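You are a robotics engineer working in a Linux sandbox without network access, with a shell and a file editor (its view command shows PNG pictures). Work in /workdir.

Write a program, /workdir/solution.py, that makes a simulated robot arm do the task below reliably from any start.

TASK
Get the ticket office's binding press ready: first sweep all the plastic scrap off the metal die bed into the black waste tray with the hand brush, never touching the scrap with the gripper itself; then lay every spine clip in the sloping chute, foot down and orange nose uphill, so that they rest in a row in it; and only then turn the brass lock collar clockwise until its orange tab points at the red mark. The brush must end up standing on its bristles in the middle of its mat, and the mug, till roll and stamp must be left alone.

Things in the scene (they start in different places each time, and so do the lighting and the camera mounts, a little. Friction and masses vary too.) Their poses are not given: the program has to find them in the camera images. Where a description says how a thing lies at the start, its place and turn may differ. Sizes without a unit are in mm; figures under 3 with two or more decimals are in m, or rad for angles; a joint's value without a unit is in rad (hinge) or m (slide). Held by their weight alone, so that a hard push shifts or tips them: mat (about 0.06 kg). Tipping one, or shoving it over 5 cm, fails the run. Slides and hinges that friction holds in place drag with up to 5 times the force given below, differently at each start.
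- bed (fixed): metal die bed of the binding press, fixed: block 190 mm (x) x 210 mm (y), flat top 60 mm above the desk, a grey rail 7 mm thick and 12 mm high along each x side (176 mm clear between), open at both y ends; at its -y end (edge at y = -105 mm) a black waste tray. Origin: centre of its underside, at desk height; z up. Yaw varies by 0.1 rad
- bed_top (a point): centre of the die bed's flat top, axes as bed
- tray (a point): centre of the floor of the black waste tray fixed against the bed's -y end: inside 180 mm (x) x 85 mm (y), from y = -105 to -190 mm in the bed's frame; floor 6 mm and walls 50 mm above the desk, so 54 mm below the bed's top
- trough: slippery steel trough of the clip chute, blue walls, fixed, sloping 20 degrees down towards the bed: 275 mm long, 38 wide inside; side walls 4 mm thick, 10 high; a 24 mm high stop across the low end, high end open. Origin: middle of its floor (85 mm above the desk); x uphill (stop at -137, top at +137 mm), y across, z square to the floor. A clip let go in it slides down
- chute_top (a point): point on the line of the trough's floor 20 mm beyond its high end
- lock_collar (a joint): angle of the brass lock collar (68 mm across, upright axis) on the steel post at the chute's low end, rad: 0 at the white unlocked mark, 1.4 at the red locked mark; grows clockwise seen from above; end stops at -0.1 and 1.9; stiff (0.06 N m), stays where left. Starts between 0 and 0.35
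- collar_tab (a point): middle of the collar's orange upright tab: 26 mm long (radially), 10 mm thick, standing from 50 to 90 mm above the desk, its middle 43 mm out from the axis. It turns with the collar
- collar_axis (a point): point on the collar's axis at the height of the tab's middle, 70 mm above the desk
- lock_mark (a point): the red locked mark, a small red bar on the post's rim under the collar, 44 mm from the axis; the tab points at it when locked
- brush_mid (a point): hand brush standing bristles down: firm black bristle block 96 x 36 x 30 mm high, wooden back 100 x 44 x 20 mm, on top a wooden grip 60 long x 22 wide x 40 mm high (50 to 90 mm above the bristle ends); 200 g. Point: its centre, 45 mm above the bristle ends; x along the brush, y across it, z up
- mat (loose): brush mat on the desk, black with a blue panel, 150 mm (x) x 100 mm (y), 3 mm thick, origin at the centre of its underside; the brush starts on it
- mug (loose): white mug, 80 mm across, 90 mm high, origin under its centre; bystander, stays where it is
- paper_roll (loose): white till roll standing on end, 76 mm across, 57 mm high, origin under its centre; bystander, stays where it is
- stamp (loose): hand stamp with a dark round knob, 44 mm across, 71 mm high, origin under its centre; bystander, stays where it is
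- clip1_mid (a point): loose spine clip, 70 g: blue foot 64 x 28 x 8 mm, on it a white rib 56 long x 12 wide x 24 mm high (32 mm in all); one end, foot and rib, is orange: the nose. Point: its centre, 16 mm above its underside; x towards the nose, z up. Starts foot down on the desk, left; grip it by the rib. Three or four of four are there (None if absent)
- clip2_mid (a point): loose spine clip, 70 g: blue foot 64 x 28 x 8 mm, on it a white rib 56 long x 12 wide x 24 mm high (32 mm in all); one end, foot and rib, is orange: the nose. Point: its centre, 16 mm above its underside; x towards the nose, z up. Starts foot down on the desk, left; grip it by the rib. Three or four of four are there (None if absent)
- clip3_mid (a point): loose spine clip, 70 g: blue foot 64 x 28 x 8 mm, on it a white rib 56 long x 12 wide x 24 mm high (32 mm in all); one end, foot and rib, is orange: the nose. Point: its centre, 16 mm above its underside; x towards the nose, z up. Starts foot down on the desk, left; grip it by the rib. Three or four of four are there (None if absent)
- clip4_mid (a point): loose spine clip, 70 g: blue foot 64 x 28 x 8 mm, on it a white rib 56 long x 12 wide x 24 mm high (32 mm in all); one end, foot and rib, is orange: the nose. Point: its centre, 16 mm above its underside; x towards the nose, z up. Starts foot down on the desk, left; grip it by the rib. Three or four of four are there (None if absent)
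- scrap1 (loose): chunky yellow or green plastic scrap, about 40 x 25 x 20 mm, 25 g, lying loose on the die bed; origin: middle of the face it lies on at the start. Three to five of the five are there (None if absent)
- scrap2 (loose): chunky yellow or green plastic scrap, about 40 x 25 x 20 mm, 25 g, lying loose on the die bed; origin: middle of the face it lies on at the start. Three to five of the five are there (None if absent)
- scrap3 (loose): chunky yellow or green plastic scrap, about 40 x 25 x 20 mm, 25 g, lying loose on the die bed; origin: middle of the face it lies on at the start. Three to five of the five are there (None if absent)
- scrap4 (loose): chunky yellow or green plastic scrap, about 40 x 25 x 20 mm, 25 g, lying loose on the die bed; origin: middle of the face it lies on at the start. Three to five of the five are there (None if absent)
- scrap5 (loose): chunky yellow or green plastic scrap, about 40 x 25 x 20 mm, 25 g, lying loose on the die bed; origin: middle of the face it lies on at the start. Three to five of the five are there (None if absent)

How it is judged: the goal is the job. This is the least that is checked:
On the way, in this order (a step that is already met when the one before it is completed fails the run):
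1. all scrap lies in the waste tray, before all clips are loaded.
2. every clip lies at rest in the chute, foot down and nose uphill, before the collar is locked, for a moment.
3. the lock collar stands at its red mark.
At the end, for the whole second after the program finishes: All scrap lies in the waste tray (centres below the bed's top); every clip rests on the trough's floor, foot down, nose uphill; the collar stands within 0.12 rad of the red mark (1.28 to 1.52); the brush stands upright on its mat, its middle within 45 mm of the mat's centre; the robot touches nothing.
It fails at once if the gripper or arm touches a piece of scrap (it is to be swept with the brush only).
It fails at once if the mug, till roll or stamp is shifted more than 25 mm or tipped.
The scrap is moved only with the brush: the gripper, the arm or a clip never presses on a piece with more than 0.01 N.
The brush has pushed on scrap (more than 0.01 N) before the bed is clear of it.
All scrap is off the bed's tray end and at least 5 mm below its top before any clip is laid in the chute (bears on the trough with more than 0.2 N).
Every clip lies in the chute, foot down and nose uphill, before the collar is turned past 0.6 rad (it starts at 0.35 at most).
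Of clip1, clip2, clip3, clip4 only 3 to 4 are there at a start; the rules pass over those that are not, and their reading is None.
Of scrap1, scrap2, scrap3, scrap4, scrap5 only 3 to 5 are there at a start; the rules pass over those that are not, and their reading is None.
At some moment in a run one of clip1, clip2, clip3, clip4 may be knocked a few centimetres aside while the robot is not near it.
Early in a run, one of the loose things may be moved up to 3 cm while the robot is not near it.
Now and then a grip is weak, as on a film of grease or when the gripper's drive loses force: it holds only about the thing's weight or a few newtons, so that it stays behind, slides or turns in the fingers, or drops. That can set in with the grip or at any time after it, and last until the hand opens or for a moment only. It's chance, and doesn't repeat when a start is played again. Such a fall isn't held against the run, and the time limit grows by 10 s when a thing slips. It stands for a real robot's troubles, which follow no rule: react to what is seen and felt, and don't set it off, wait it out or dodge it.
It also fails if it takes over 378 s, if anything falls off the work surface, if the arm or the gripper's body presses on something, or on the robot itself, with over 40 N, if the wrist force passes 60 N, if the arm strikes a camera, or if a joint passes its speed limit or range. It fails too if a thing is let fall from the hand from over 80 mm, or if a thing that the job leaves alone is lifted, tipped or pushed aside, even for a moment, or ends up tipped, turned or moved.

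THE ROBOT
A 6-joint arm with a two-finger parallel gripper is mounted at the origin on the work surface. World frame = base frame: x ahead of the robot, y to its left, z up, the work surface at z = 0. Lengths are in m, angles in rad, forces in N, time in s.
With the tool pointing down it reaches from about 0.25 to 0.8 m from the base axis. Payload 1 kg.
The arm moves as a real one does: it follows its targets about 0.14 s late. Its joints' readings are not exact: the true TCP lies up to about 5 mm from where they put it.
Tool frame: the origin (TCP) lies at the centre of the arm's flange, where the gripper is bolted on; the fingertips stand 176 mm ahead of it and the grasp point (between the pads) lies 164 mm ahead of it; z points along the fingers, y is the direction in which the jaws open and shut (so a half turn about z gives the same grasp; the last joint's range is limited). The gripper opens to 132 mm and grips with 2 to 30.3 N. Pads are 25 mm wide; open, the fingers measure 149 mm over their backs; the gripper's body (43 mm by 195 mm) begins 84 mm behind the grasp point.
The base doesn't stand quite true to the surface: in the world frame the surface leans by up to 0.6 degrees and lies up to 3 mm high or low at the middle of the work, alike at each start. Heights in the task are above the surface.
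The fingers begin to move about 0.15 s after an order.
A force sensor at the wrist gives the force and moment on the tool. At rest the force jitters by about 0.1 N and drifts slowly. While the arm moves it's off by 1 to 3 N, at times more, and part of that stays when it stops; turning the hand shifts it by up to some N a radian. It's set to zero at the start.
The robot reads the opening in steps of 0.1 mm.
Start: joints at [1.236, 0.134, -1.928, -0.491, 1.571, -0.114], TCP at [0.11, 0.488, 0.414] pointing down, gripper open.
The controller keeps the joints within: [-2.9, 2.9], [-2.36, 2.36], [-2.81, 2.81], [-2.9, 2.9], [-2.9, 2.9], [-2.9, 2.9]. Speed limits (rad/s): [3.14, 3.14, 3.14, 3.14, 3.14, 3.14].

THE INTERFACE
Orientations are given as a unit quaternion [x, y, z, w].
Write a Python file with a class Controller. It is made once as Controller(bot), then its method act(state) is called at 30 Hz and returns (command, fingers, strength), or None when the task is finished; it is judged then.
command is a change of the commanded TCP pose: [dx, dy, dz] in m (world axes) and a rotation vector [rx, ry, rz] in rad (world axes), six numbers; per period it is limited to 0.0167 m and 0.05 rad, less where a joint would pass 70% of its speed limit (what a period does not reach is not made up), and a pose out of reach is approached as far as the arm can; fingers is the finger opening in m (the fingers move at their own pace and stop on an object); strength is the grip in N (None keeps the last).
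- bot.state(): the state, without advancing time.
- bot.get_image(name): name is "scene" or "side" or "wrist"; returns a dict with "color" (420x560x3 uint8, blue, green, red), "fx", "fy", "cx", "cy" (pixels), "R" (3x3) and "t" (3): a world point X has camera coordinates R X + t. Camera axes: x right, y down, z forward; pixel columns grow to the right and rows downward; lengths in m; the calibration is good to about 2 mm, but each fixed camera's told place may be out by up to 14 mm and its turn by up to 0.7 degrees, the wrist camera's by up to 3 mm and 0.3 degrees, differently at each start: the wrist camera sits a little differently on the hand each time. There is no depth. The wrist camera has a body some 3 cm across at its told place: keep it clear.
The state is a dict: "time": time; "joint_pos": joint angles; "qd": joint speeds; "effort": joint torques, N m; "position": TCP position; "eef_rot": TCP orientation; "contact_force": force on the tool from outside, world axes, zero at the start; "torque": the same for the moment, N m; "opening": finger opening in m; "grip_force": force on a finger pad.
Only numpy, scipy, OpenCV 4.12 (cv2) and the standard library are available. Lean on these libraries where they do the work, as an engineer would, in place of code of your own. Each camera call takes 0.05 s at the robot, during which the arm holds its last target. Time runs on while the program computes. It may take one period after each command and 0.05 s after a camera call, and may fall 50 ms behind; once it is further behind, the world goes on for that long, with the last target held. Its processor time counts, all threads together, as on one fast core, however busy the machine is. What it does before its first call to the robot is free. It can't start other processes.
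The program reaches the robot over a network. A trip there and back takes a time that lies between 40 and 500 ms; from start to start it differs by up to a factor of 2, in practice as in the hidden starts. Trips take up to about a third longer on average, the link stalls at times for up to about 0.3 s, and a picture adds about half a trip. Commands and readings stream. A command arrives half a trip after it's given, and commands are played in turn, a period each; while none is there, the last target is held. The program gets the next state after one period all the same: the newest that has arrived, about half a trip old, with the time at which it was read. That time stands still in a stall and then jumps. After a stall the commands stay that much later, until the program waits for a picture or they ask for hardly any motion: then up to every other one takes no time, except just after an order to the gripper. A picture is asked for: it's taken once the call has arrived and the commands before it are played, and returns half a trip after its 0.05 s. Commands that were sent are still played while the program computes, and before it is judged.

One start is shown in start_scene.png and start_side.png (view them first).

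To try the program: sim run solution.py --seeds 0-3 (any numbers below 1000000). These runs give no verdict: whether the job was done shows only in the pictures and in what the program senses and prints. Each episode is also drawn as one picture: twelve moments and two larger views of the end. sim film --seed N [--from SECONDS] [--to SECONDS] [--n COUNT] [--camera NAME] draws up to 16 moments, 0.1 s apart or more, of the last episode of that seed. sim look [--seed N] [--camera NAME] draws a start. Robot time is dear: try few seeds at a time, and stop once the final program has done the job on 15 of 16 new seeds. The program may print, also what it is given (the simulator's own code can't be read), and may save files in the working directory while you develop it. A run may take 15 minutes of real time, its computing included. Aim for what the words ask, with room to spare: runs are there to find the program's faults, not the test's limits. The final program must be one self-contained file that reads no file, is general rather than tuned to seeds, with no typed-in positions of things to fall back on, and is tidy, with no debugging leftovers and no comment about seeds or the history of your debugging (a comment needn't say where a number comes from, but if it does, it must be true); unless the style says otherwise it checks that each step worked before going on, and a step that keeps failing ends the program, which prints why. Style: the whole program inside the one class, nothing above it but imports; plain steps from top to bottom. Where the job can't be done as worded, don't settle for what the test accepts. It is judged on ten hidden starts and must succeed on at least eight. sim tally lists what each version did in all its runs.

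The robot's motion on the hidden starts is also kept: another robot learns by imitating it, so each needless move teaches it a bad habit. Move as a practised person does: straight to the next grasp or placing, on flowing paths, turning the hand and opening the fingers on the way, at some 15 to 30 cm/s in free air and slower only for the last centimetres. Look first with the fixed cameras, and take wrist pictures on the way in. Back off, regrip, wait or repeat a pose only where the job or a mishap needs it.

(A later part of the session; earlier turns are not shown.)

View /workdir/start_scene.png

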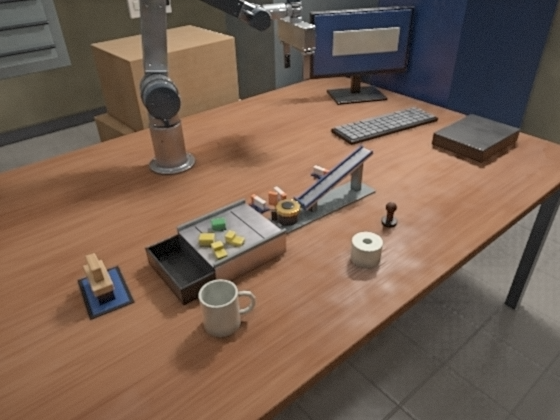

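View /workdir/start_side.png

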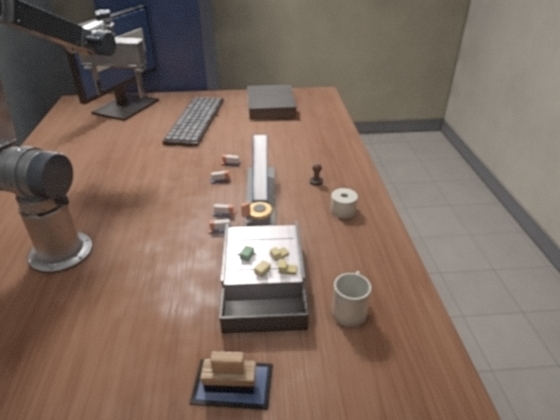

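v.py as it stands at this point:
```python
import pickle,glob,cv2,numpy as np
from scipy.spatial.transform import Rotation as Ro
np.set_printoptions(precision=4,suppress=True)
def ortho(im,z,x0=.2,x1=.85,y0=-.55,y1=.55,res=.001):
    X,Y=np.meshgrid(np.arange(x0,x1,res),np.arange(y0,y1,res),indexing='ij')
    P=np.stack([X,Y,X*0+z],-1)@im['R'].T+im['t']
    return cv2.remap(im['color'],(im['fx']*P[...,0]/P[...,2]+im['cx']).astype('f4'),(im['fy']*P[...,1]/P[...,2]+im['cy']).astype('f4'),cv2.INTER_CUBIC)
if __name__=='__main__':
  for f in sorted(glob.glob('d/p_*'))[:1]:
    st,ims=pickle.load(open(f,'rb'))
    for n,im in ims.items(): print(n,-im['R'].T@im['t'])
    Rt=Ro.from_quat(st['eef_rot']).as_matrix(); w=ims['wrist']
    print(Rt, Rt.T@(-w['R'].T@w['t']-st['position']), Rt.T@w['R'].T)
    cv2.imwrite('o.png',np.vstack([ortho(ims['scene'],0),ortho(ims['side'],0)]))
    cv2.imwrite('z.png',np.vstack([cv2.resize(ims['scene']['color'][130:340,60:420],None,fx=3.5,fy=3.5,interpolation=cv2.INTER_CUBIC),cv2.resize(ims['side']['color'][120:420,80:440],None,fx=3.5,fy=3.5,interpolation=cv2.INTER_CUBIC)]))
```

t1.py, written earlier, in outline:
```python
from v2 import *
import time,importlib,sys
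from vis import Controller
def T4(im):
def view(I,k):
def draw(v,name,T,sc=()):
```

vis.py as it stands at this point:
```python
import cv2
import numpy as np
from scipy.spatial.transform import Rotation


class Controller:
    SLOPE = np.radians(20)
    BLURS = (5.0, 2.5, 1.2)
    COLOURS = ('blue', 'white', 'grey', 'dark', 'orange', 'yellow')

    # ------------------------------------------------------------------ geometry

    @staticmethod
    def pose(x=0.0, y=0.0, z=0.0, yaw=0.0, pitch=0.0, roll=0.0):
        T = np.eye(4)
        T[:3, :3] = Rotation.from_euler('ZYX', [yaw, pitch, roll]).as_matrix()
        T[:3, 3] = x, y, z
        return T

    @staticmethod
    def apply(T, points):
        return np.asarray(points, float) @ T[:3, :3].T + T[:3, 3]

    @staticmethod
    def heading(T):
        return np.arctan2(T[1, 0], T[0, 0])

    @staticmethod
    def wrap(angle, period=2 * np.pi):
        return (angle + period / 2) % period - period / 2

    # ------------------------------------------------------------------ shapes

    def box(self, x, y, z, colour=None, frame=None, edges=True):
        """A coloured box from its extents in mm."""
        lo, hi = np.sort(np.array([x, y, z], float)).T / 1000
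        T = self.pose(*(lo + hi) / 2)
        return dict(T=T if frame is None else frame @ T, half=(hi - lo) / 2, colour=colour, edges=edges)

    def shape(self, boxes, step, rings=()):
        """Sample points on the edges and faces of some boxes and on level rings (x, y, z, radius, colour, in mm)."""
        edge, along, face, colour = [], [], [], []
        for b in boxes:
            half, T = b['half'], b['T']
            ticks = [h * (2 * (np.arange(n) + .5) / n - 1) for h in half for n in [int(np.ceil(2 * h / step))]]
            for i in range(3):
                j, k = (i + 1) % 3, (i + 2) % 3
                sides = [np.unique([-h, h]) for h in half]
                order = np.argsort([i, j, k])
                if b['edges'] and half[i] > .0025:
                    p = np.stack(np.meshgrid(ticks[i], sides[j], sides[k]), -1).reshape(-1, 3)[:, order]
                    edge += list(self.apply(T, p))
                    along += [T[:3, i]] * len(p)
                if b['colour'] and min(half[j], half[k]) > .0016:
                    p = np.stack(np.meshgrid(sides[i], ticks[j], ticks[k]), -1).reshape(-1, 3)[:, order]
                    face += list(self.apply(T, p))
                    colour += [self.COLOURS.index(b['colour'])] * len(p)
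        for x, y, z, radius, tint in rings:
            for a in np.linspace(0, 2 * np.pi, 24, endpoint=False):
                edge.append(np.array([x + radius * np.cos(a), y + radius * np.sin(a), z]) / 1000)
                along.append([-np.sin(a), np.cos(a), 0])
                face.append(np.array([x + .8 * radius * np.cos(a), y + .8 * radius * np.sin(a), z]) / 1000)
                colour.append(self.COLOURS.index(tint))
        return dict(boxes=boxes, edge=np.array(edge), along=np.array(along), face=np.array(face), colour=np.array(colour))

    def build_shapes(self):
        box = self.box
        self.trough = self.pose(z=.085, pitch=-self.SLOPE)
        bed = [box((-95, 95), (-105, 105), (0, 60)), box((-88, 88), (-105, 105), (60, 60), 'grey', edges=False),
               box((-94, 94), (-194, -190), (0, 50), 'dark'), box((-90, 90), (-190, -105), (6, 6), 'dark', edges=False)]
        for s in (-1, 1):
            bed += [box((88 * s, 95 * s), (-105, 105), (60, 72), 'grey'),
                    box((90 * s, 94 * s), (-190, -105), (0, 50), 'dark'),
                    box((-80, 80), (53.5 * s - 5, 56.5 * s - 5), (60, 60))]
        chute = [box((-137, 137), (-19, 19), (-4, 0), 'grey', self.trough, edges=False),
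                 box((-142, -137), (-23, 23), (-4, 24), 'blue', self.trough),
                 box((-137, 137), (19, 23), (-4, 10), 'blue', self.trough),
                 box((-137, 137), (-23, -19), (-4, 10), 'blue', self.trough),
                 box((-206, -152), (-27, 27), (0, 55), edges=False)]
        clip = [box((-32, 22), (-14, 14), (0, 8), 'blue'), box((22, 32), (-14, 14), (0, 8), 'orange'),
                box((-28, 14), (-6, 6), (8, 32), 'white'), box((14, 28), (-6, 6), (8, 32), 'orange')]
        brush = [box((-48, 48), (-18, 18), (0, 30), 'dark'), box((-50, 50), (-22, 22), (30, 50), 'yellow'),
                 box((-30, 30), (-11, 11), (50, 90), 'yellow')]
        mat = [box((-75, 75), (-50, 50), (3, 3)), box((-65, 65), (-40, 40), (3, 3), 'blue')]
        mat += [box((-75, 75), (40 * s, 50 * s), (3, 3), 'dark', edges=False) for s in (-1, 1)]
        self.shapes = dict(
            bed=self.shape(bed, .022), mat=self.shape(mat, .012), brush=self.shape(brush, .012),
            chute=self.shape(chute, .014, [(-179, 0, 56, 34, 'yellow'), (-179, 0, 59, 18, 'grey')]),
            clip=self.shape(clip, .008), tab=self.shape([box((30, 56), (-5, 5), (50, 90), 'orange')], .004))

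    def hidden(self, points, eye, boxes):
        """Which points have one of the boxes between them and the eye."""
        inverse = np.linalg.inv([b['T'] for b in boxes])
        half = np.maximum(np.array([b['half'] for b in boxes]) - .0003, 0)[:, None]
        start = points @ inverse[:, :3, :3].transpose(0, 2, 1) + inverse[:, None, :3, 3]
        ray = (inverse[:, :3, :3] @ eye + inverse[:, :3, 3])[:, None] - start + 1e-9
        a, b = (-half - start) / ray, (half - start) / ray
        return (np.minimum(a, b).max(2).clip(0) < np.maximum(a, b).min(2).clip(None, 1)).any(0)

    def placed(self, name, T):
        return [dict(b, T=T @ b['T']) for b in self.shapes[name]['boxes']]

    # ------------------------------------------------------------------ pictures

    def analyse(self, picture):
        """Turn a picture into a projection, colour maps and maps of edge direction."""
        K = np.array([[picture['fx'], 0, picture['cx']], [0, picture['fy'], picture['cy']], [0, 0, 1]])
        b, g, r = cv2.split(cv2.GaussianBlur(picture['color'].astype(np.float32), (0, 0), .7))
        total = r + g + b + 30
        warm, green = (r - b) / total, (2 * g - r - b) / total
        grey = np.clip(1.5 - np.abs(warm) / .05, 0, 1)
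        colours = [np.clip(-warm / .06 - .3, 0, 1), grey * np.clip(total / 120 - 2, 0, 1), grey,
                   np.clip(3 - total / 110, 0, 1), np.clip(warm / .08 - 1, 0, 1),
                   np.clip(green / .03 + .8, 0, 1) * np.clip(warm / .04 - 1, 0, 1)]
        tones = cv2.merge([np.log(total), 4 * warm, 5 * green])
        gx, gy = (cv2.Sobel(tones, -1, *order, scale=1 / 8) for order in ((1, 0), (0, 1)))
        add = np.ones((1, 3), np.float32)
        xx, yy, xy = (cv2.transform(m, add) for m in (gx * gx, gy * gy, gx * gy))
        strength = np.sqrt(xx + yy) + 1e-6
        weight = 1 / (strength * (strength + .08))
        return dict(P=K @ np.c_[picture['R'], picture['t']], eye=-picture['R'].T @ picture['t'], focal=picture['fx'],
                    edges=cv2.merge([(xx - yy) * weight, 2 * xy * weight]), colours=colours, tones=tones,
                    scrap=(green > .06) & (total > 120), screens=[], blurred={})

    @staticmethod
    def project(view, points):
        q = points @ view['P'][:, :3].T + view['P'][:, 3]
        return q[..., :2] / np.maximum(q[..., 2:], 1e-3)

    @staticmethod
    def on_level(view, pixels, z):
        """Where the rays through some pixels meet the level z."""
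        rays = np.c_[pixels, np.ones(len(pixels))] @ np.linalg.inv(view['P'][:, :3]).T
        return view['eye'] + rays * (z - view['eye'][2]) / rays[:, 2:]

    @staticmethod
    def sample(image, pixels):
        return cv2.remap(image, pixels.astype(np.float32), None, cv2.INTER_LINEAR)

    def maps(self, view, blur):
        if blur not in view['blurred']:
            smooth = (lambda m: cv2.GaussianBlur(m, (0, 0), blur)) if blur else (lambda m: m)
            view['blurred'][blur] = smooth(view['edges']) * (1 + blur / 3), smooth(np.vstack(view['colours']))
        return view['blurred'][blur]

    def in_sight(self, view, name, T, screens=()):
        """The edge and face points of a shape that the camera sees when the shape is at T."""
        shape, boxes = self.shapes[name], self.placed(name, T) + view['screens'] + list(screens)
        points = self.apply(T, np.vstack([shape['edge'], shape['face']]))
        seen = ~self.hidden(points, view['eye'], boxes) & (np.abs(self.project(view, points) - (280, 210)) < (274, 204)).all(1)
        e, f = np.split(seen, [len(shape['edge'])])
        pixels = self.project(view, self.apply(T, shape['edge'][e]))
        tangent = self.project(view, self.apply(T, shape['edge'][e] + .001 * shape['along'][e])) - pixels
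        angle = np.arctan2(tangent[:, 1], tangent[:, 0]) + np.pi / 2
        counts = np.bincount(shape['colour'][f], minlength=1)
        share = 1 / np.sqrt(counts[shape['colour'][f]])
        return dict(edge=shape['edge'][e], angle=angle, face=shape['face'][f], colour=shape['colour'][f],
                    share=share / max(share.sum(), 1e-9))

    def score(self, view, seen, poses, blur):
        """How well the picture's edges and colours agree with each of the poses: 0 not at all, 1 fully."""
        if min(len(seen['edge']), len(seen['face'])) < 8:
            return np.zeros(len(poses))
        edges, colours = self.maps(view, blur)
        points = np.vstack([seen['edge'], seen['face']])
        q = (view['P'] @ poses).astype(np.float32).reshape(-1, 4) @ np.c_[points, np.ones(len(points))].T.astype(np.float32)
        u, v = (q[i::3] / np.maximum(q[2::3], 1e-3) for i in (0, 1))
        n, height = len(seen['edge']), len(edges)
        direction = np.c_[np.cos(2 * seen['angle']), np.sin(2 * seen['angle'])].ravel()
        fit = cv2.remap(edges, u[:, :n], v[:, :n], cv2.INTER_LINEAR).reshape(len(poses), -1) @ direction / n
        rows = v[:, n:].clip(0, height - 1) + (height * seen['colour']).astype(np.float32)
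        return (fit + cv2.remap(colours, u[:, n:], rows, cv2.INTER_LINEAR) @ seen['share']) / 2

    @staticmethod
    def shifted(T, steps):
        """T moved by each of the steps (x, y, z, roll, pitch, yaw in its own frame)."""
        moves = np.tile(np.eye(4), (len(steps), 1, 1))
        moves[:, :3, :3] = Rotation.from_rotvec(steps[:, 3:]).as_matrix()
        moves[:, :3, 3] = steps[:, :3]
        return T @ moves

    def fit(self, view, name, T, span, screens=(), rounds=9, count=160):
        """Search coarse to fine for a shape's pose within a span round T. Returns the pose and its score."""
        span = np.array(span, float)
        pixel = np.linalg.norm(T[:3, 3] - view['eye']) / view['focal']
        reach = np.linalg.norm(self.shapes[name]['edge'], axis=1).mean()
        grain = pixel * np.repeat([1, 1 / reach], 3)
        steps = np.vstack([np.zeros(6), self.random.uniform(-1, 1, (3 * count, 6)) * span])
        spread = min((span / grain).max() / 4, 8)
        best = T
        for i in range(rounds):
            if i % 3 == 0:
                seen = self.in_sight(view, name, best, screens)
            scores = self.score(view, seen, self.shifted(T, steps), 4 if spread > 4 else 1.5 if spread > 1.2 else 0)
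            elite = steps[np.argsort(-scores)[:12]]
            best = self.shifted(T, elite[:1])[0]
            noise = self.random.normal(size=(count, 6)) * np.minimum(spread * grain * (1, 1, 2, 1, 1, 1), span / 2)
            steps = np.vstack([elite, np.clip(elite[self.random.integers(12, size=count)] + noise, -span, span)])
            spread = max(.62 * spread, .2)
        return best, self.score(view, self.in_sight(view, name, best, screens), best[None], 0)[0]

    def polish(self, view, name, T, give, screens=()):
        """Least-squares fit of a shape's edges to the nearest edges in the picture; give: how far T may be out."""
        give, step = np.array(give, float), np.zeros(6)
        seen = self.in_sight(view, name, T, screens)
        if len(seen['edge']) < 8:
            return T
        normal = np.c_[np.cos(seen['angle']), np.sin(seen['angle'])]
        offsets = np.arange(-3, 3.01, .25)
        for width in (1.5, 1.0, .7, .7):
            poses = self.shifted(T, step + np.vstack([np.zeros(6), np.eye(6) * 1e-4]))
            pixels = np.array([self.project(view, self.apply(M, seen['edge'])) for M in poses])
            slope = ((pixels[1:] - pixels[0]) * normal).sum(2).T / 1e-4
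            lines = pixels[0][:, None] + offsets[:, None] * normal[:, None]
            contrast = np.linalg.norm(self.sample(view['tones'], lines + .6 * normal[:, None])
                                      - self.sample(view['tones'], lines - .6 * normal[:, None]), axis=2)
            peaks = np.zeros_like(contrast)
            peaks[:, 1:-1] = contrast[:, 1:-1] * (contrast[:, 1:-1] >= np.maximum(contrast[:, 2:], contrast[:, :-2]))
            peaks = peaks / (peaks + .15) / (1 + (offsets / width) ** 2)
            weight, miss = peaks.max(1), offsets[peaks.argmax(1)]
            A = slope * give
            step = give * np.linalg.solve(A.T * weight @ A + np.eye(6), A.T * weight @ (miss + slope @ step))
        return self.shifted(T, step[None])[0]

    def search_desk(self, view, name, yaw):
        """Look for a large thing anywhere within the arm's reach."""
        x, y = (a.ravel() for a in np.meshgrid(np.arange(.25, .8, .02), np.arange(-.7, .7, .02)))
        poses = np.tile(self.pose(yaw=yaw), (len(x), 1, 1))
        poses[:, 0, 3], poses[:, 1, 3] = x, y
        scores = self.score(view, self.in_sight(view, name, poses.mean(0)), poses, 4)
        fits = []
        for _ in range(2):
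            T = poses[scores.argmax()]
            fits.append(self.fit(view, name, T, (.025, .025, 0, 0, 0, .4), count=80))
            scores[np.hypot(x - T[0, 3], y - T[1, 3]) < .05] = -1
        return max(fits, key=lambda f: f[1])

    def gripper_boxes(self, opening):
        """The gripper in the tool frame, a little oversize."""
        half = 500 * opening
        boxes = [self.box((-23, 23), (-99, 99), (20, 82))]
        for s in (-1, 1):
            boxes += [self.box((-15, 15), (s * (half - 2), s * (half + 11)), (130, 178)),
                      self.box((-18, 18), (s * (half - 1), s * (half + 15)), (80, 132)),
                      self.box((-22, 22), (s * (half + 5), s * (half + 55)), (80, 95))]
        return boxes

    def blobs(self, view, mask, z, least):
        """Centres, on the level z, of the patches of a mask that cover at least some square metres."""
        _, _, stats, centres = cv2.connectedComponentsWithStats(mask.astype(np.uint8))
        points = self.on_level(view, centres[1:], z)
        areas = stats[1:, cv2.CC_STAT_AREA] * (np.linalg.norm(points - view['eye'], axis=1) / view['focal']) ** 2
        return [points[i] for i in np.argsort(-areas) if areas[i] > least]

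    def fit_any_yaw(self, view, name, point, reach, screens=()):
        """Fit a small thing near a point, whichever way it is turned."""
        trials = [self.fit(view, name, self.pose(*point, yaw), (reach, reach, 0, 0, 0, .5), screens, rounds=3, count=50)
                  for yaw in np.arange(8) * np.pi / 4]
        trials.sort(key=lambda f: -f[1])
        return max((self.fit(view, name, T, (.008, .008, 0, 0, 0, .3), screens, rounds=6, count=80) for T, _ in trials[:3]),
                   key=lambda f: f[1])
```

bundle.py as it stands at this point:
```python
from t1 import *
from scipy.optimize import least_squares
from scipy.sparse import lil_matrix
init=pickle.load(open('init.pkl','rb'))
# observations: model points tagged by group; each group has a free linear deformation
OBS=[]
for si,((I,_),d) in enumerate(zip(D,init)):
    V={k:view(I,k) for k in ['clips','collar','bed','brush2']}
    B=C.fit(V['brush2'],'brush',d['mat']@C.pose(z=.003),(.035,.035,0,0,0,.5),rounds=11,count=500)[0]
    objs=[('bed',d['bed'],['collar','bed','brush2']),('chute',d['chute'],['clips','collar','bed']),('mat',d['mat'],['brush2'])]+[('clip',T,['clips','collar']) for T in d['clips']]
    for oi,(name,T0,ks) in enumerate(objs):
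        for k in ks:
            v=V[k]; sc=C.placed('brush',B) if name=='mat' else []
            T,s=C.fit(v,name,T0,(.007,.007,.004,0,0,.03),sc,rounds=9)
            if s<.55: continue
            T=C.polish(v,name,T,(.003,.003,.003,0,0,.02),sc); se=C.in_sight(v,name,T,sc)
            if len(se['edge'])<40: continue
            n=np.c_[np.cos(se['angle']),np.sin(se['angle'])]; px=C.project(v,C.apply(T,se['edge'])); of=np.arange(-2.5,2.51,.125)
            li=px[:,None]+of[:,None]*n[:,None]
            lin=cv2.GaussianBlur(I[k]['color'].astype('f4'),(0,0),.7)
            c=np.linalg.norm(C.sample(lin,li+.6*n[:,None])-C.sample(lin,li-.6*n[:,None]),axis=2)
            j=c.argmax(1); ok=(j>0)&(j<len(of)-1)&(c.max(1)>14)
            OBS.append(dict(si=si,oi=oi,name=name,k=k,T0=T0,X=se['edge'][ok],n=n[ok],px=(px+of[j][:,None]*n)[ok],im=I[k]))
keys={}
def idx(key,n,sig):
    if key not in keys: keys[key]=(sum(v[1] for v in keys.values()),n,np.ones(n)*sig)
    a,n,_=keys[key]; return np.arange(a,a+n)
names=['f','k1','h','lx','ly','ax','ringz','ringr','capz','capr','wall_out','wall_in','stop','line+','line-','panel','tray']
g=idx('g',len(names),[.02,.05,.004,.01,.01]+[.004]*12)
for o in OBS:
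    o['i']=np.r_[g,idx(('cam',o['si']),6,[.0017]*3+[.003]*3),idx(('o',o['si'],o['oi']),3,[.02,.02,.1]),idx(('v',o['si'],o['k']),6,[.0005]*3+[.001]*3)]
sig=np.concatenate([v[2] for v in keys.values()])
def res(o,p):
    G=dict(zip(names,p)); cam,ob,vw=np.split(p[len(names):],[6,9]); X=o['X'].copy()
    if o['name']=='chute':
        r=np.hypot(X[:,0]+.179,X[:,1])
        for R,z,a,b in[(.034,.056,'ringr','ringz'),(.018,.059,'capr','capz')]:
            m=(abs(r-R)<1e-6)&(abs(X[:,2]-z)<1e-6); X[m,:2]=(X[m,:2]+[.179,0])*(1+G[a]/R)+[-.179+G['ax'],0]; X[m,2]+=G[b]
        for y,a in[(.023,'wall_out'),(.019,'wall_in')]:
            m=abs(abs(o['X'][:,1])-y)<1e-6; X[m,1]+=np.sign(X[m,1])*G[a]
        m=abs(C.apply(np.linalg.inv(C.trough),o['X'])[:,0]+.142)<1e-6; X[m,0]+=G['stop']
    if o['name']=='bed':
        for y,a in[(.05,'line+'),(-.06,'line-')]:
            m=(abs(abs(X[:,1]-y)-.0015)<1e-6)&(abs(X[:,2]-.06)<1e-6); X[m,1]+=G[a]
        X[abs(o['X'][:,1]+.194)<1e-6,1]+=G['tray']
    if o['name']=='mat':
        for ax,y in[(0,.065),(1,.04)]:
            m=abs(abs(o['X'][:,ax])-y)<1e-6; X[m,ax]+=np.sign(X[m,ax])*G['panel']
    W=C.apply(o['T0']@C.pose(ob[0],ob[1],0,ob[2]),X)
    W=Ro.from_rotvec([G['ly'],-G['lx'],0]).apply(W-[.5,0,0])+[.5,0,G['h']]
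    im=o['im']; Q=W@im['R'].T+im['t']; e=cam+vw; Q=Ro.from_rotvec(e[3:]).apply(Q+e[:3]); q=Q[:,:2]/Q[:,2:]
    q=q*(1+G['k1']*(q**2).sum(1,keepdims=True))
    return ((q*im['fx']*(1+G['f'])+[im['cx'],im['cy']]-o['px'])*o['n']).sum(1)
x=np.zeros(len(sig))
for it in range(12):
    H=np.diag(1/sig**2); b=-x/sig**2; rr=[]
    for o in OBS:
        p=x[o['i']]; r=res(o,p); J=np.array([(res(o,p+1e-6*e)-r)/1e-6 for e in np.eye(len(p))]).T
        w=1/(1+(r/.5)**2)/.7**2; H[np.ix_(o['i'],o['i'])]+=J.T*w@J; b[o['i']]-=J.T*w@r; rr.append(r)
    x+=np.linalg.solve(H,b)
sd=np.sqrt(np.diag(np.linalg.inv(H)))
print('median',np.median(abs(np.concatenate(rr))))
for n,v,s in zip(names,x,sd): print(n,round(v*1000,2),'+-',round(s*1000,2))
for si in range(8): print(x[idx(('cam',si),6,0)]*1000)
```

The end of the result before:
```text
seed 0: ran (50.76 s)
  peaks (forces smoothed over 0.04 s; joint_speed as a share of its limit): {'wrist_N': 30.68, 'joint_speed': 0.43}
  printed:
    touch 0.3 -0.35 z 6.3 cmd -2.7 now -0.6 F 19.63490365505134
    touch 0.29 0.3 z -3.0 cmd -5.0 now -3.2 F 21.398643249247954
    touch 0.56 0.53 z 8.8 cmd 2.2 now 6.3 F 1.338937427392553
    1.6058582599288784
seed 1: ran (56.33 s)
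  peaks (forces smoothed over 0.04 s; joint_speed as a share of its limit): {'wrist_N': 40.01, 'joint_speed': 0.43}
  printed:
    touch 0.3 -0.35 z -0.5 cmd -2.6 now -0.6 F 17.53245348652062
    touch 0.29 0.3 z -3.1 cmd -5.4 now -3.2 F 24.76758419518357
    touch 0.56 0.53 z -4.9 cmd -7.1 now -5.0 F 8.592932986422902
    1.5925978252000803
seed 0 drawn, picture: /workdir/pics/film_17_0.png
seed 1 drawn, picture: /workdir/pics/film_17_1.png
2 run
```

```bash
cd /workdir; cat > v6.py <<'E'
from v import *
for f in sorted(glob.glob('d/t_*')):
    ims,log=pickle.load(open(f,'rb')); print(f)
    for st,p,q in log[len(log)-800::12]:
        print('%.2f'%st['time'],p*1000,(st['position']-p)*1000,st['contact_force'].round(1),st['opening'])
    break
ims,log=pickle.load(open(sorted(glob.glob('d/t_*'))[1],'rb'))
print()
for st,p,q in log[len(log)-200::8]: print('%.2f'%st['time'],p*1000,(st['position']-p)*1000,st['contact_force'].round(1))
t=np.array([l[0]['time'] for l in log]); o=np.array([l[0]['opening'] for l in log]); i=np.where(abs(np.diff(o))>1e-4)[0]; print(np.c_[t[i],o[i]][:30])
E
python3 v6.py
```

```text
d/t_1.593.pkl
27.98 [ 300.   -350.    178.66] [-0.0782  0.0372  2.0159] [-3.2  0.1  0.1] 0.00039600000000000003
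28.38 [ 300.   -350.    177.94] [-0.092   0.0502  2.0174] [-3.   0.1 -0.1] 0.00039600000000000003
28.81 [ 300.   -350.    177.22] [-0.0797  0.0297  1.9845] [-3.  -0.2  0.1] 0.00039600000000000003
29.18 [ 300.  -350.   176.5] [-0.0743  0.0485  2.0366] [-3.4  0.2  0.2] 0.00039600000000000003
29.55 [ 300.   -350.    175.78] [-0.0791  0.054   2.0679] [-3.1  0.4  0.2] 0.00039600000000000003
29.94 [ 300.   -350.    175.06] [-0.076   0.0536  2.0793] [-3.1  0.3  0.2] 0.00039600000000000003
30.38 [ 300.   -350.    174.34] [-0.0835  0.0593  2.0124] [-3.   0.4  0.3] 0.00039600000000000003
30.81 [ 300.   -350.    173.62] [-0.0663  0.0568  1.9636] [-3.2  0.3  0.3] 0.00039600000000000003
31.18 [ 300.   -350.    173.44] [-0.0981  0.1188  1.9726] [-8.2  8.  12.8] 0.00039600000000000003
31.55 [ 300.   -350.    201.08] [ -0.1351   0.1655 -25.6963] [-12.3  13.6  21.7] 0.00039600000000000003
32.00 [ 300. -350.  284.] [   0.0736   -0.1734 -104.427 ] [-3.6  0.1 -1.4] 0.00039600000000000003
32.35 [ 300.     -296.6587  288.5721] [  0.1934 -53.676  -39.4806] [-4.2  0.6  0.7] 0.00039600000000000003
32.74 [ 300.     -169.1524  299.5012] [   0.7355 -169.5821  -14.21  ] [-3.2 -1.1  0.7] 0.00039600000000000003
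33.20 [300.     -45.2109 310.1248] [   1.0864 -180.4169  -15.1284] [-2.8 -0.4 -0.1] 0.00039600000000000003
33.52 [299.9853   0.4401 313.956 ] [   1.3649 -115.1338   -8.796 ] [-5.2  1.2  0. ] 0.00039600000000000003
34.00 [297.7178  68.4649 307.1535] [  2.8269 -75.9213   7.2266] [-3.2 -0.4  0.4] 0.00039600000000000003
34.28 [293.3099 200.7025 293.9297] [   6.3636 -190.0014   20.3663] [-4.1 -0.8  0.1] 0.00039600000000000003
34.78 [290.233  293.0095 284.6991] [   4.3918 -166.0016   16.9948] [-4.2 -0.9  0.2] 0.00039600000000000003
35.19 [290.     300.     241.4429] [  0.4256 -46.5304  47.6311] [-3.3 -0.3 -0.8] 0.00039600000000000003
35.55 [290. 300. 181.] [ -0.5606  -1.8079 102.4807] [-3.2  0.1  0.7] 0.00039600000000000003
35.99 [290. 300. 181.] [ 1.5452  0.5484 16.9521] [-4.  -0.3  0.4] 0.00039600000000000003
36.41 [290.   300.   180.64] [0.385  0.1871 2.5315] [-3.4  0.1  0.2] 0.00039600000000000003
36.78 [290.   300.   179.92] [0.1041 0.2289 2.164 ] [-3.3  0.   0.2] 0.00039600000000000003
37.17 [290.  300.  179.2] [0.0266 0.1544 2.0257] [-3.1  0.1  0.3] 0.00039600000000000003
37.61 [290.   300.   178.48] [-0.064   0.0825  1.8815] [-3.1  0.3  0.1] 0.00039600000000000003
38.01 [290.   300.   177.76] [-0.1266  0.0135  1.8332] [-3.  0.  0.] 0.00039600000000000003
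38.38 [290.   300.   177.04] [-0.1885 -0.0513  1.8381] [-3.   0.2  0.5] 0.00039600000000000003
38.80 [290.   300.   176.32] [0.0396 0.1424 1.9846] [-2.8 -0.   0.5] 0.00039600000000000003
39.18 [290.  300.  175.6] [0.0514 0.1654 2.0052] [-3.1  0.3  0.6] 0.00039600000000000003
39.61 [290.   300.   174.88] [0.0536 0.1709 2.2257] [-3.   0.2  0.3] 0.00039600000000000003
40.00 [290.   300.   174.16] [0.0587 0.1482 2.218 ] [-3.4  0.4  0.1] 0.00039600000000000003
40.39 [290.   300.   173.44] [0.058  0.1586 2.2463] [-3.3  0.3  0.5] 0.00039600000000000003
40.77 [290.   300.   172.72] [0.0502 0.1516 2.2746] [-3.1  0.5  0.4] 0.00039600000000000003
41.20 [290. 300. 172.] [0.0518 0.174  2.2208] [-3.   0.4  0.6] 0.00039600000000000003
41.59 [290.   300.   171.28] [0.0668 0.1689 2.2429] [-3.4  0.2  0.3] 0.00039600000000000003
42.01 [290.   300.   170.56] [0.0452 0.1492 2.3795] [-5.8 -1.9  5.8] 0.00039600000000000003
42.39 [290.   300.   170.56] [-0.0858  0.0641  2.2413] [-14.1  -9.1  21.3] 0.000528
42.77 [290.   300.   227.28] [ -0.1638   0.0169 -54.5341] [-20.8 -15.   32.7] 0.000528
43.13 [292.0974 303.7107 285.2907] [  -1.2866   -2.956  -103.4982] [-4.1  0.2 -1.1] 0.00039600000000000003
43.60 [335.9665 381.3254 312.2871] [-45.1349 -80.5539 -30.9689] [-3.4  0.   0.9] 0.00039600000000000003
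43.98 [397.9439 490.9776 350.427 ] [ -91.3675 -161.9404  -54.6019] [-3.1 -0.3  0.1] 0.00039600000000000003
44.39 [423.7928 530.     364.    ] [-55.8234 -92.6914 -30.2235] [-3.6  0.  -0.3] 0.00039600000000000003
44.73 [537.4097 530.     364.    ] [-126.3449  -15.5396   -3.2968] [-2.9  0.6  0.3] 0.00039600000000000003
45.17 [560.     530.     337.6808] [-100.0655    4.157    28.5681] [-3.8  1.   0.5] 0.00039600000000000003
45.57 [560.     530.     283.2176] [-5.2149  3.1277 81.0899] [-2.6 -0.5  0.4] 0.00039600000000000003
45.97 [560.     530.     199.3964] [ -1.7188   2.391  107.8296] [-2.8 -0.2 -0.3] 0.00039600000000000003
46.37 [560. 530. 181.] [ 0.1424  0.9352 78.6139] [-2.9  0.4 -0.4] 0.00039600000000000003
46.81 [560. 530. 181.] [-0.5024  0.0353  0.9149] [-3.   0.1 -0.1] 0.00039600000000000003
47.20 [560.   530.   180.34] [-0.2371 -0.0644  1.4682] [-3.5 -0.1  0.3] 0.00039600000000000003
47.61 [560.   530.   179.62] [0.0313 0.1391 1.8706] [-3.2 -0.1  0.1] 0.00039600000000000003
48.00 [560.  530.  178.9] [0.0521 0.15   1.7834] [-3.2  0.   0.6] 0.00039600000000000003
48.38 [560.   530.   178.18] [0.0772 0.1444 1.8746] [-3.3  0.2  0.5] 0.00039600000000000003
48.78 [560.   530.   177.46] [0.0548 0.1596 1.8784] [-3.1  0.1  0.2] 0.00039600000000000003
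49.10 [560.   530.   176.74] [0.0558 0.1577 2.0286] [-3.2 -0.1  0.7] 0.00039600000000000003
49.58 [560.   530.   176.02] [0.072  0.1532 1.865 ] [-3.2  0.1  0.3] 0.00039600000000000003
50.00 [560.  530.  175.3] [0.0617 0.1559 1.832 ] [-3.   0.   0.6] 0.00039600000000000003
50.40 [560.   530.   174.58] [0.0457 0.1719 1.8451] [-3.3 -0.2  0.9] 0.00039600000000000003
50.80 [560.   530.   173.86] [0.0491 0.1686 1.8997] [-3.2 -0.2  0.9] 0.00039600000000000003
51.16 [560.   530.   173.14] [0.0277 0.1951 1.9508] [-3.6  0.2  0.6] 0.00039600000000000003
51.55 [560.   530.   172.42] [0.0781 0.1413 1.9493] [-3.1 -0.1  0.4] 0.00039600000000000003
51.98 [560.  530.  171.7] [0.0437 0.1662 1.8946] [-3.4  0.1  0.5] 0.00039600000000000003
52.36 [560.   530.   170.98] [0.043  0.1672 1.9121] [-3.   0.1  0.4] 0.00039600000000000003
52.62 [560.   530.   170.26] [0.0564 0.1602 2.1722] [-3.3 -0.   0.5] 0.00039600000000000003
53.20 [560.   530.   169.54] [0.0523 0.1749 2.0409] [-3.6  0.3  0.4] 0.00039600000000000003
53.58 [560.   530.   168.94] [0.0732 0.1877 2.0699] [-5.3 -1.6  3.1] 0.00039600000000000003
53.96 [560.   530.   168.94] [0.0911 0.2045 2.0214] [-9.5 -4.9  8.5] 0.000528
54.35 [560.     530.     246.1464] [  0.088    0.2111 -75.2029] [-10.2  -5.8   9. ] 0.000528

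42.44 [290.     300.     237.3029] [ -0.1195   0.0529 -64.5058] [ -9.3 -14.2  23.8]
42.70 [290. 300. 284.] [   0.6157    0.6063 -104.268 ] [ 3.8 -3.5 -0.9]
42.92 [304.4277 325.5259 292.8786] [-13.3144 -24.498  -59.4107] [ 2.8 -3.9 -0.8]
43.23 [341.3058 390.7719 315.5728] [-50.0821 -88.9402 -32.9816] [ 2.9 -4.   0.8]
43.48 [384.2632 466.7734 342.0081] [ -77.6626 -137.7952  -46.7535] [ 3.5 -4.3  0.4]
43.71 [414.2299 519.7913 360.4491] [ -75.7919 -134.9524  -45.7237] [ 4.2 -4.6 -0.1]
44.04 [428.4368 530.     364.    ] [-38.025  -52.7711 -17.0016] [ 3.4 -4.1  1. ]
44.31 [507.184 530.    364.   ] [-94.0488 -11.7804  -3.3191] [ 3.4 -3.2 -0.1]
44.58 [560. 530. 364.] [-134.7153    1.9329    0.7966] [ 2.1 -3.3 -0.1]
44.82 [560.     530.     330.9459] [-72.9265   4.3998  34.687 ] [ 2.9 -2.5 -0.6]
45.05 [560.     530.     286.4123] [-11.8604   3.4402  78.2925] [ 4.4 -4.8  0.8]
45.35 [560.   530.   258.25] [-1.7963  2.5423 85.3266] [ 3.7 -4.2  0.9]
45.56 [560.     530.     193.0487] [ -1.6847   2.3361 109.5781] [ 2.5 -5.  -0.5]
45.91 [560. 530. 181.] [ 0.0309  0.9719 84.2845] [ 3.6 -4.6  0.5]
46.12 [560. 530. 181.] [ 0.0466  0.7439 33.8435] [ 2.7 -4.6  0.2]
46.35 [560. 530. 181.] [-1.6214  2.6628  5.2272] [ 3.  15.8  3.7]
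46.68 [560.   530.   180.52] [-1.6495  2.6505  4.2674] [ 1.5 13.7  4.3]
46.96 [560.   530.   180.04] [-1.6023  2.6077  4.74  ] [ 1.3 13.4  4.5]
47.19 [560.   530.   179.56] [-1.6284  2.6411  4.8794] [ 3.1 14.4  4.5]
47.49 [560.   530.   179.08] [-1.6537  2.6441  4.8311] [ 3.1 14.5  4.7]
47.77 [560.  530.  178.6] [-1.6844  2.6582  4.8366] [ 3.1 15.4  5.1]
47.97 [560.   530.   178.24] [-1.687   2.6412  4.859 ] [ 3.3 15.6  5.2]
48.27 [560.   530.   178.24] [-1.7309  2.6595  4.3519] [ 2.9 16.3  5.5]
48.58 [560.     530.     185.3246] [-1.6817  2.6747 -3.0381] [ 2.9 15.5  5.3]
48.82 [560.    530.    249.206] [ -1.6895   2.6713 -66.9609] [ 2.9 15.4  5.3]
[[21.8833  0.1317]
 [21.9417  0.1266]
 [21.975   0.1204]
 [22.0083  0.1131]
 [22.0417  0.1056]
 [22.0667  0.0997]
 [22.1     0.0917]
 [22.1333  0.0838]
 [22.15    0.0797]
 [22.3417  0.0605]
 [22.375   0.0602]
 [24.0583  0.0601]
 [24.2583  0.0517]
 [24.275   0.0486]
 [24.3083  0.0414]
 [24.3417  0.0338]
 [24.375   0.0259]
 [24.4083  0.018 ]
 [24.4417  0.01  ]
 [24.475   0.005 ]
 [24.5083  0.0025]
 [24.5417  0.0012]
 [41.8083  0.0004]
 [42.5583  0.0005]]
```

```bash
cd /workdir; python3 - <<'E'
s=open('vis.py').read()
s=s.replace("(-206, -152)","(-204, -151)").replace("[(-179, 0, 56, 34, 'yellow'), (-179, 0, 59, 18, 'grey')]","[(-179, 0, 56, 34, 'yellow'), (-179, 0, 59, 18, 'grey')]")
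b=open('bundle.py').read()
b=b.replace("for si,((I,_),d) in enumerate(zip(D,init)):","D2=[pickle.load(open(f,'rb')) for f in sorted(glob.glob('d/t_*'))]\nfor si,((I,_),d) in zip(list(range(8))+[1,4],zip(D+D2,init+[init[1],init[4]])):")
b=b.replace("['clips','collar','bed','brush2']}","I if k not in('side','scene','w0','brush')}; ex=[k for k in I if k in('c1','c2','c3','c4')]")
b=b.replace("for k in ks:","for k in ks+(ex if name!='mat' else []):").replace("(.007,.007,.004,0,0,.03),sc","(.012,.012,.004,0,0,.03),sc")
b=b.replace("'tray']\n","'tray','cx','cy','tx','ty','tz','rx','ry','rz']\n").replace("+[.004]*12)","+[.004]*12+[2,2]+[.003]*3+[.005]*3)")
b=b.replace("[.02,.05,.004,.01,.01]","[.02,1e-5,1e-5,1e-5,1e-5]")
b=b.replace("[G['ly'],-G['lx'],0]","[-.004,.0035,0]").replace("G['h']]","-.0027]")
b=b.replace("e=cam+vw;","e=cam+vw+[G[k] for k in('tx','ty','tz','rx','ry','rz')];").replace("[im['cx'],im['cy']]","[im['cx']+G['cx'],im['cy']+G['cy']]")
b=b.replace("('v',o['si'],o['k'])","('v',id(o['im']))")
b+='''
pickle.dump((dict(zip(names,x)),[x[idx(('cam',si),6,0)] for si in range(8)]),open('cal.pkl','wb'))
'''
open('bundle2.py','w').write(b)
E
export OMP_NUM_THREADS=1 OPENBLAS_NUM_THREADS=1; python3 bundle2.py
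cat > t5.py <<'E'
from t1 import *
G,cams=pickle.load(open('cal.pkl','rb'))
def corr(im,e):
    im=dict(im); Rr=Ro.from_rotvec(e[3:]).as_matrix(); im['t']=Rr@(im['t']+e[:3]); im['R']=Rr@im['R']; im['fx']*=1+G['f']; im['fy']*=1+G['f']; im['cx']+=G['cx']; im['cy']+=G['cy']; return im
for si,pts in [(0,[(1341,48,66),(1330,162,66),(1512,205,66),(1486,357,66),(570,48,-66),(583,160,-66),(415,205,-66),(445,357,-66)]),(3,[(1347,686-627,66),(1333,797-627,66),(1517,843-627,66),(1488,996-627,66),(580,683-627,-66),(594,790-627,-66),(435,838-627,-66),(462,990-627,-66)])]:
  I=D[si][0]; tool=view(I,'w0')['tool']
  im=corr(I['w0'],cams[si]+[G[k] for k in('tx','ty','tz','rx','ry','rz')]); v=C.analyse(im); P=v['P']@tool; eye=C.apply(np.linalg.inv(tool),v['eye'])
  print(eye)
  for u,w,y in pts:
    r=np.linalg.inv(P[:,:3])@[(u+.5)/3.3-.5,230+(w+.5)/3.3-.5,1]; print((eye+r*(y/1000-eye[1])/r[1])*1000)
E
python3 t5.py
```

```text
Traceback (most recent call last):
  File "/workdir/bundle2.py", line 59, in <module>
    p=x[o['i']]; r=res(o,p); J=np.array([(res(o,p+1e-6*e)-r)/1e-6 for e in np.eye(len(p))]).T
                   ~~~^^^^^
  File "/workdir/bundle2.py", line 46, in res
    X[abs(o['X'][:,1]+.194)<1e-6,1]+=G['tray','cx','cy','tx','ty','tz','rx','ry','rz']
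                                     ~^^^^^^^^^^^^^^^^^^^^^^^^^^^^^^^^^^^^^^^^^^^^^^^^
KeyError: ('tray', 'cx', 'cy', 'tx', 'ty', 'tz', 'rx', 'ry', 'rz')
Traceback (most recent call last):
  File "/workdir/t5.py", line 2, in <module>
    G,cams=pickle.load(open('cal.pkl','rb'))
                       ~~~~^^^^^^^^^^^^^^^^
FileNotFoundError: [Errno 2] No such file or directory: 'cal.pkl'
```

```bash
cd /workdir; sed -i "s/G\['tray','cx.*$/G['tray']/" bundle2.py; export OMP_NUM_THREADS=1 OPENBLAS_NUM_THREADS=1; python3 bundle2.py; python3 t5.py
```

```text
median 0.3227768069655368
f 7.59 +- 1.74
k1 0.0 +- 0.01
h 0.0 +- 0.01
lx 0.0 +- 0.01
ly 0.0 +- 0.01
ax 1.58 +- 0.09
ringz -0.63 +- 0.12
ringr -1.03 +- 0.04
capz -0.15 +- 0.13
capr 0.43 +- 0.03
wall_out -0.17 +- 0.03
wall_in 0.03 +- 0.03
stop 0.09 +- 0.11
line+ -0.28 +- 0.07
line- 0.02 +- 0.09
panel -0.13 +- 0.05
tray -0.68 +- 0.09
cx 281.58 +- 225.1
cy 803.83 +- 299.66
tx -1.26 +- 1.07
ty 0.61 +- 1.04
tz 1.12 +- 0.79
rx -3.96 +- 1.31
ry -0.53 +- 1.11
rz -1.81 +- 1.13
[ 0.0356  0.0047 -0.1993 -1.8241  0.6816 -1.4687]
[-2.0156 -0.2937 -0.0489  0.9343 -0.0504 -1.1023]
[ 0.1161  0.5012 -1.8746 -1.4485 -0.8617 -0.4287]
[0.041  0.0109 0.0898 1.5293 1.4742 3.097 ]
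[ 1.1594  0.5596 -0.3279  1.924  -1.0074 -1.9408]
[ 0.0402 -0.3064  1.6191  0.4531  2.1981  2.3399]
[ 0.1684 -0.634   2.404  -1.3106 -1.3958 -1.8803]
[ 0.05    0.3522 -1.3014 -1.684  -1.2279  0.7313]
[ 0.0745 -0.0054  0.0191]
[ 11.1104  66.     176.4768]
[-10.3401  66.     175.5701]
[ 11.0574  66.     125.1901]
[-10.824   66.     125.0912]
[ 13.4885 -66.     171.6294]
[ -7.5768 -66.     172.0296]
[ 14.1275 -66.     120.8341]
[ -7.8292 -66.     122.0079]
[ 0.0746 -0.0054  0.0188]
[ 10.002   66.     173.4625]
[-11.1883  66.     173.5131]
[ 10.3612  66.     123.4953]
[-11.8215  66.     123.6589]
[  9.7608 -66.     174.8286]
[-11.5407 -66.     176.2521]
[ 10.3939 -66.     124.1799]
[-12.3009 -66.     125.0556]
```

```bash
cd /workdir; sed -i "s/\[(-179, 0, 56, 34, 'yellow'), (-179, 0, 59, 18, 'grey')\]/[(-177.5, 0, 55.5, 33, 'yellow'), (-177.5, 0, 59, 18.4, 'grey')]/; s/(-194, -190), (0, 50)/(-195, -190), (0, 50)/" vis.py
cat > t6.py <<'E'
from t1 import *
init=pickle.load(open('init.pkl','rb'))
D2=[pickle.load(open(f,'rb')) for f in sorted(glob.glob('d/t_*'))]
DESK=C.pose(.5,0,-.0027,0,.0035,-.004)@C.pose(-.5)
O=[]
for (I,_),d in zip(D+D2,init+[init[1],init[4]]):
    v=view(I,'w0'); h=500*I['w0']['st']['opening']; tool=v['tool']; v['screens']=[]
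    C.shapes['pads']=C.shape([C.box((-11,11),(s*h,s*(h+2.5)),(124.5,175),'dark') for s in(-1,1)],.003)
    T,s=C.fit(v,'pads',tool,(.005,.005,.005,0,0,0)); a=np.linalg.inv(tool)@T
    T=C.polish(v,'pads',T,(.002,.002,.002,0,0,0)); Tp=np.linalg.inv(tool)@T; print('pads',a[:3,3]*1000,Tp[:3,3]*1000,round(s,2))
    for k in I:
        if k in('collar','c1','c2','c3','c4','bed','clips'):
            if k!='collar' and 'c1' not in I: continue
            v=view(I,k); tl=v['tool']; cam=np.linalg.inv(DESK)@tl@np.linalg.inv(Tp)@np.linalg.inv(tl)@T4(I[k]); E=np.linalg.inv(cam)
            v2=C.analyse(dict(I[k],R=E[:3,:3],t=E[:3,3])); v2['screens']=v['screens']
            T,s=C.fit(v2,'chute',d['chute'],(.012,.012,0,0,0,.04)); T=C.polish(v2,'chute',T,(.003,.003,0,0,0,.02))
            A=T@C.pose(-.1775)
            b,g,r=cv2.split(I[k]['color'].astype('f4')); red=((r-g)/(r+g+b+30)>.17)&((g-b)/(r+g+b+30)<.02)
            m=[C.apply(np.linalg.inv(A),p) for p in C.blobs(v2,red,.038,1.5e-5)]
            tb=C.fit(v2,'tab',A@C.pose(yaw=2.1),(0,0,0,0,0,.5),C.placed('chute',T))
            print('   ',k,f(A,s),[(round(np.degrees(np.arctan2(p[1],p[0])),1),round(np.hypot(*p[:2])*1000)) for p in m],'tab %.1f %.2f'%(np.degrees(C.heading(np.linalg.inv(A)@tb[0])),tb[1]))
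            if k in('c3','collar','c1') and len(O)<3 and 'c1' in I:
                X,Y=np.meshgrid(np.arange(-.25,.2,.0004),np.arange(.07,-.07,-.0004)); px=C.project(v2,C.apply(T,np.stack([X,Y,X*0+.004],-1)))
                o=cv2.remap(I[k]['color'],px.astype('f4'),None,cv2.INTER_CUBIC); o[::25,::25]=(0,0,255); o[::175,::125]=(0,255,0); O.append(o)
cv2.imwrite('z.png',np.vstack(O))
E
export OMP_NUM_THREADS=1 OPENBLAS_NUM_THREADS=1; python3 t6.py
```

View /workdir/z.png

```text
pads [ 0.2427 -1.8844 -2.047 ] [ 0.0972 -1.8362 -1.9209] 0.8
    collar [600.8 54.6 0.0 1.636] 0.75 [(np.float64(55.3), 45)] tab 115.8 0.73
pads [-0.7059 -3.0231 -1.983 ] [-0.5605 -3.0416 -1.6156] 0.79
    collar [609.2 26.8 0.0 1.552] 0.70 [(np.float64(55.8), 45)] tab 132.8 0.72
pads [ 0.3905 -0.3996 -4.1836] [ 0.2849 -0.2209 -3.7408] 0.82
    collar [598.0 86.9 0.0 1.534] 0.70 [(np.float64(55.4), 45)] tab 135.2 0.62
pads [-1.9848 -0.8364 -1.0045] [-2.1335 -0.7193 -0.9983] 0.77
    collar [582.9 37.4 0.0 1.479] 0.73 [(np.float64(55.3), 45)] tab 115.6 0.67
pads [-1.2657 -0.2039 -5.    ] [-1.2813 -0.2762 -5.3252] 0.77
    collar [561.8 125.1 0.0 1.618] 0.76 [(np.float64(55.1), 48)] tab 116.5 0.61
pads [ 2.4868 -0.6238 -0.1314] [ 2.4    -0.7024 -0.1203] 0.8
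    collar [515.1 107.5 0.0 1.475] 0.79 [(np.float64(55.4), 48)] tab 126.8 0.66
pads [ 1.064  -1.0919  0.309 ] [ 1.0207 -1.0583  0.6165] 0.79
    collar [581.2 31.2 0.0 1.506] 0.71 [(np.float64(56.0), 45)] tab 116.1 0.70
pads [ 1.2388 -1.9392 -4.0873] [ 1.2721 -1.9998 -4.2727] 0.76
    collar [527.3 125.6 0.0 1.501] 0.75 [] tab 129.1 0.69
pads [-0.6961 -3.0075 -2.0336] [-0.553  -3.0581 -1.718 ] 0.79
    clips [608.9 31.0 0.0 1.551] 0.00 [(np.float64(59.2), 45)] tab 120.3 0.00
    collar [609.2 26.9 0.0 1.552] 0.71 [(np.float64(55.8), 45)] tab 132.7 0.70
    c1 [610.4 26.4 0.0 1.553] 0.73 [(np.float64(54.9), 43)] tab 134.3 0.75
    c2 [611.1 26.3 0.0 1.555] 0.67 [(np.float64(54.4), 44)] tab 136.0 0.00
    c3 [610.5 27.6 0.0 1.553] 0.73 [(np.float64(55.0), 43)] tab 136.4 0.00
    c4 [609.8 27.5 0.0 1.553] 0.70 [(np.float64(53.9), 43)] tab 132.8 0.62
    bed [608.3 27.3 0.0 1.552] 0.68 [(np.float64(54.7), 49)] tab 132.0 0.68
pads [-1.3071 -0.2273 -2.0306] [-1.2757 -0.2855 -2.0087] 0.78
    clips [561.4 126.3 0.0 1.617] 0.74 [(np.float64(55.8), 43)] tab 118.3 0.76
    collar [561.1 125.3 0.0 1.617] 0.77 [(np.float64(55.1), 49)] tab 116.9 0.62
    c1 [561.9 125.0 0.0 1.619] 0.74 [(np.float64(55.5), 45)] tab 117.5 0.68
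    c2 [562.6 125.3 0.0 1.620] 0.76 [(np.float64(55.2), 43)] tab 117.8 0.72
    c3 [562.4 126.0 0.0 1.618] 0.70 [(np.float64(55.2), 47)] tab 116.5 0.61
    c4 [561.3 126.2 0.0 1.617] 0.66 [(np.float64(55.8), 45)] tab 118.0 0.66
    bed [559.8 127.9 0.0 1.634] 0.65 [] tab 116.4 0.69
```

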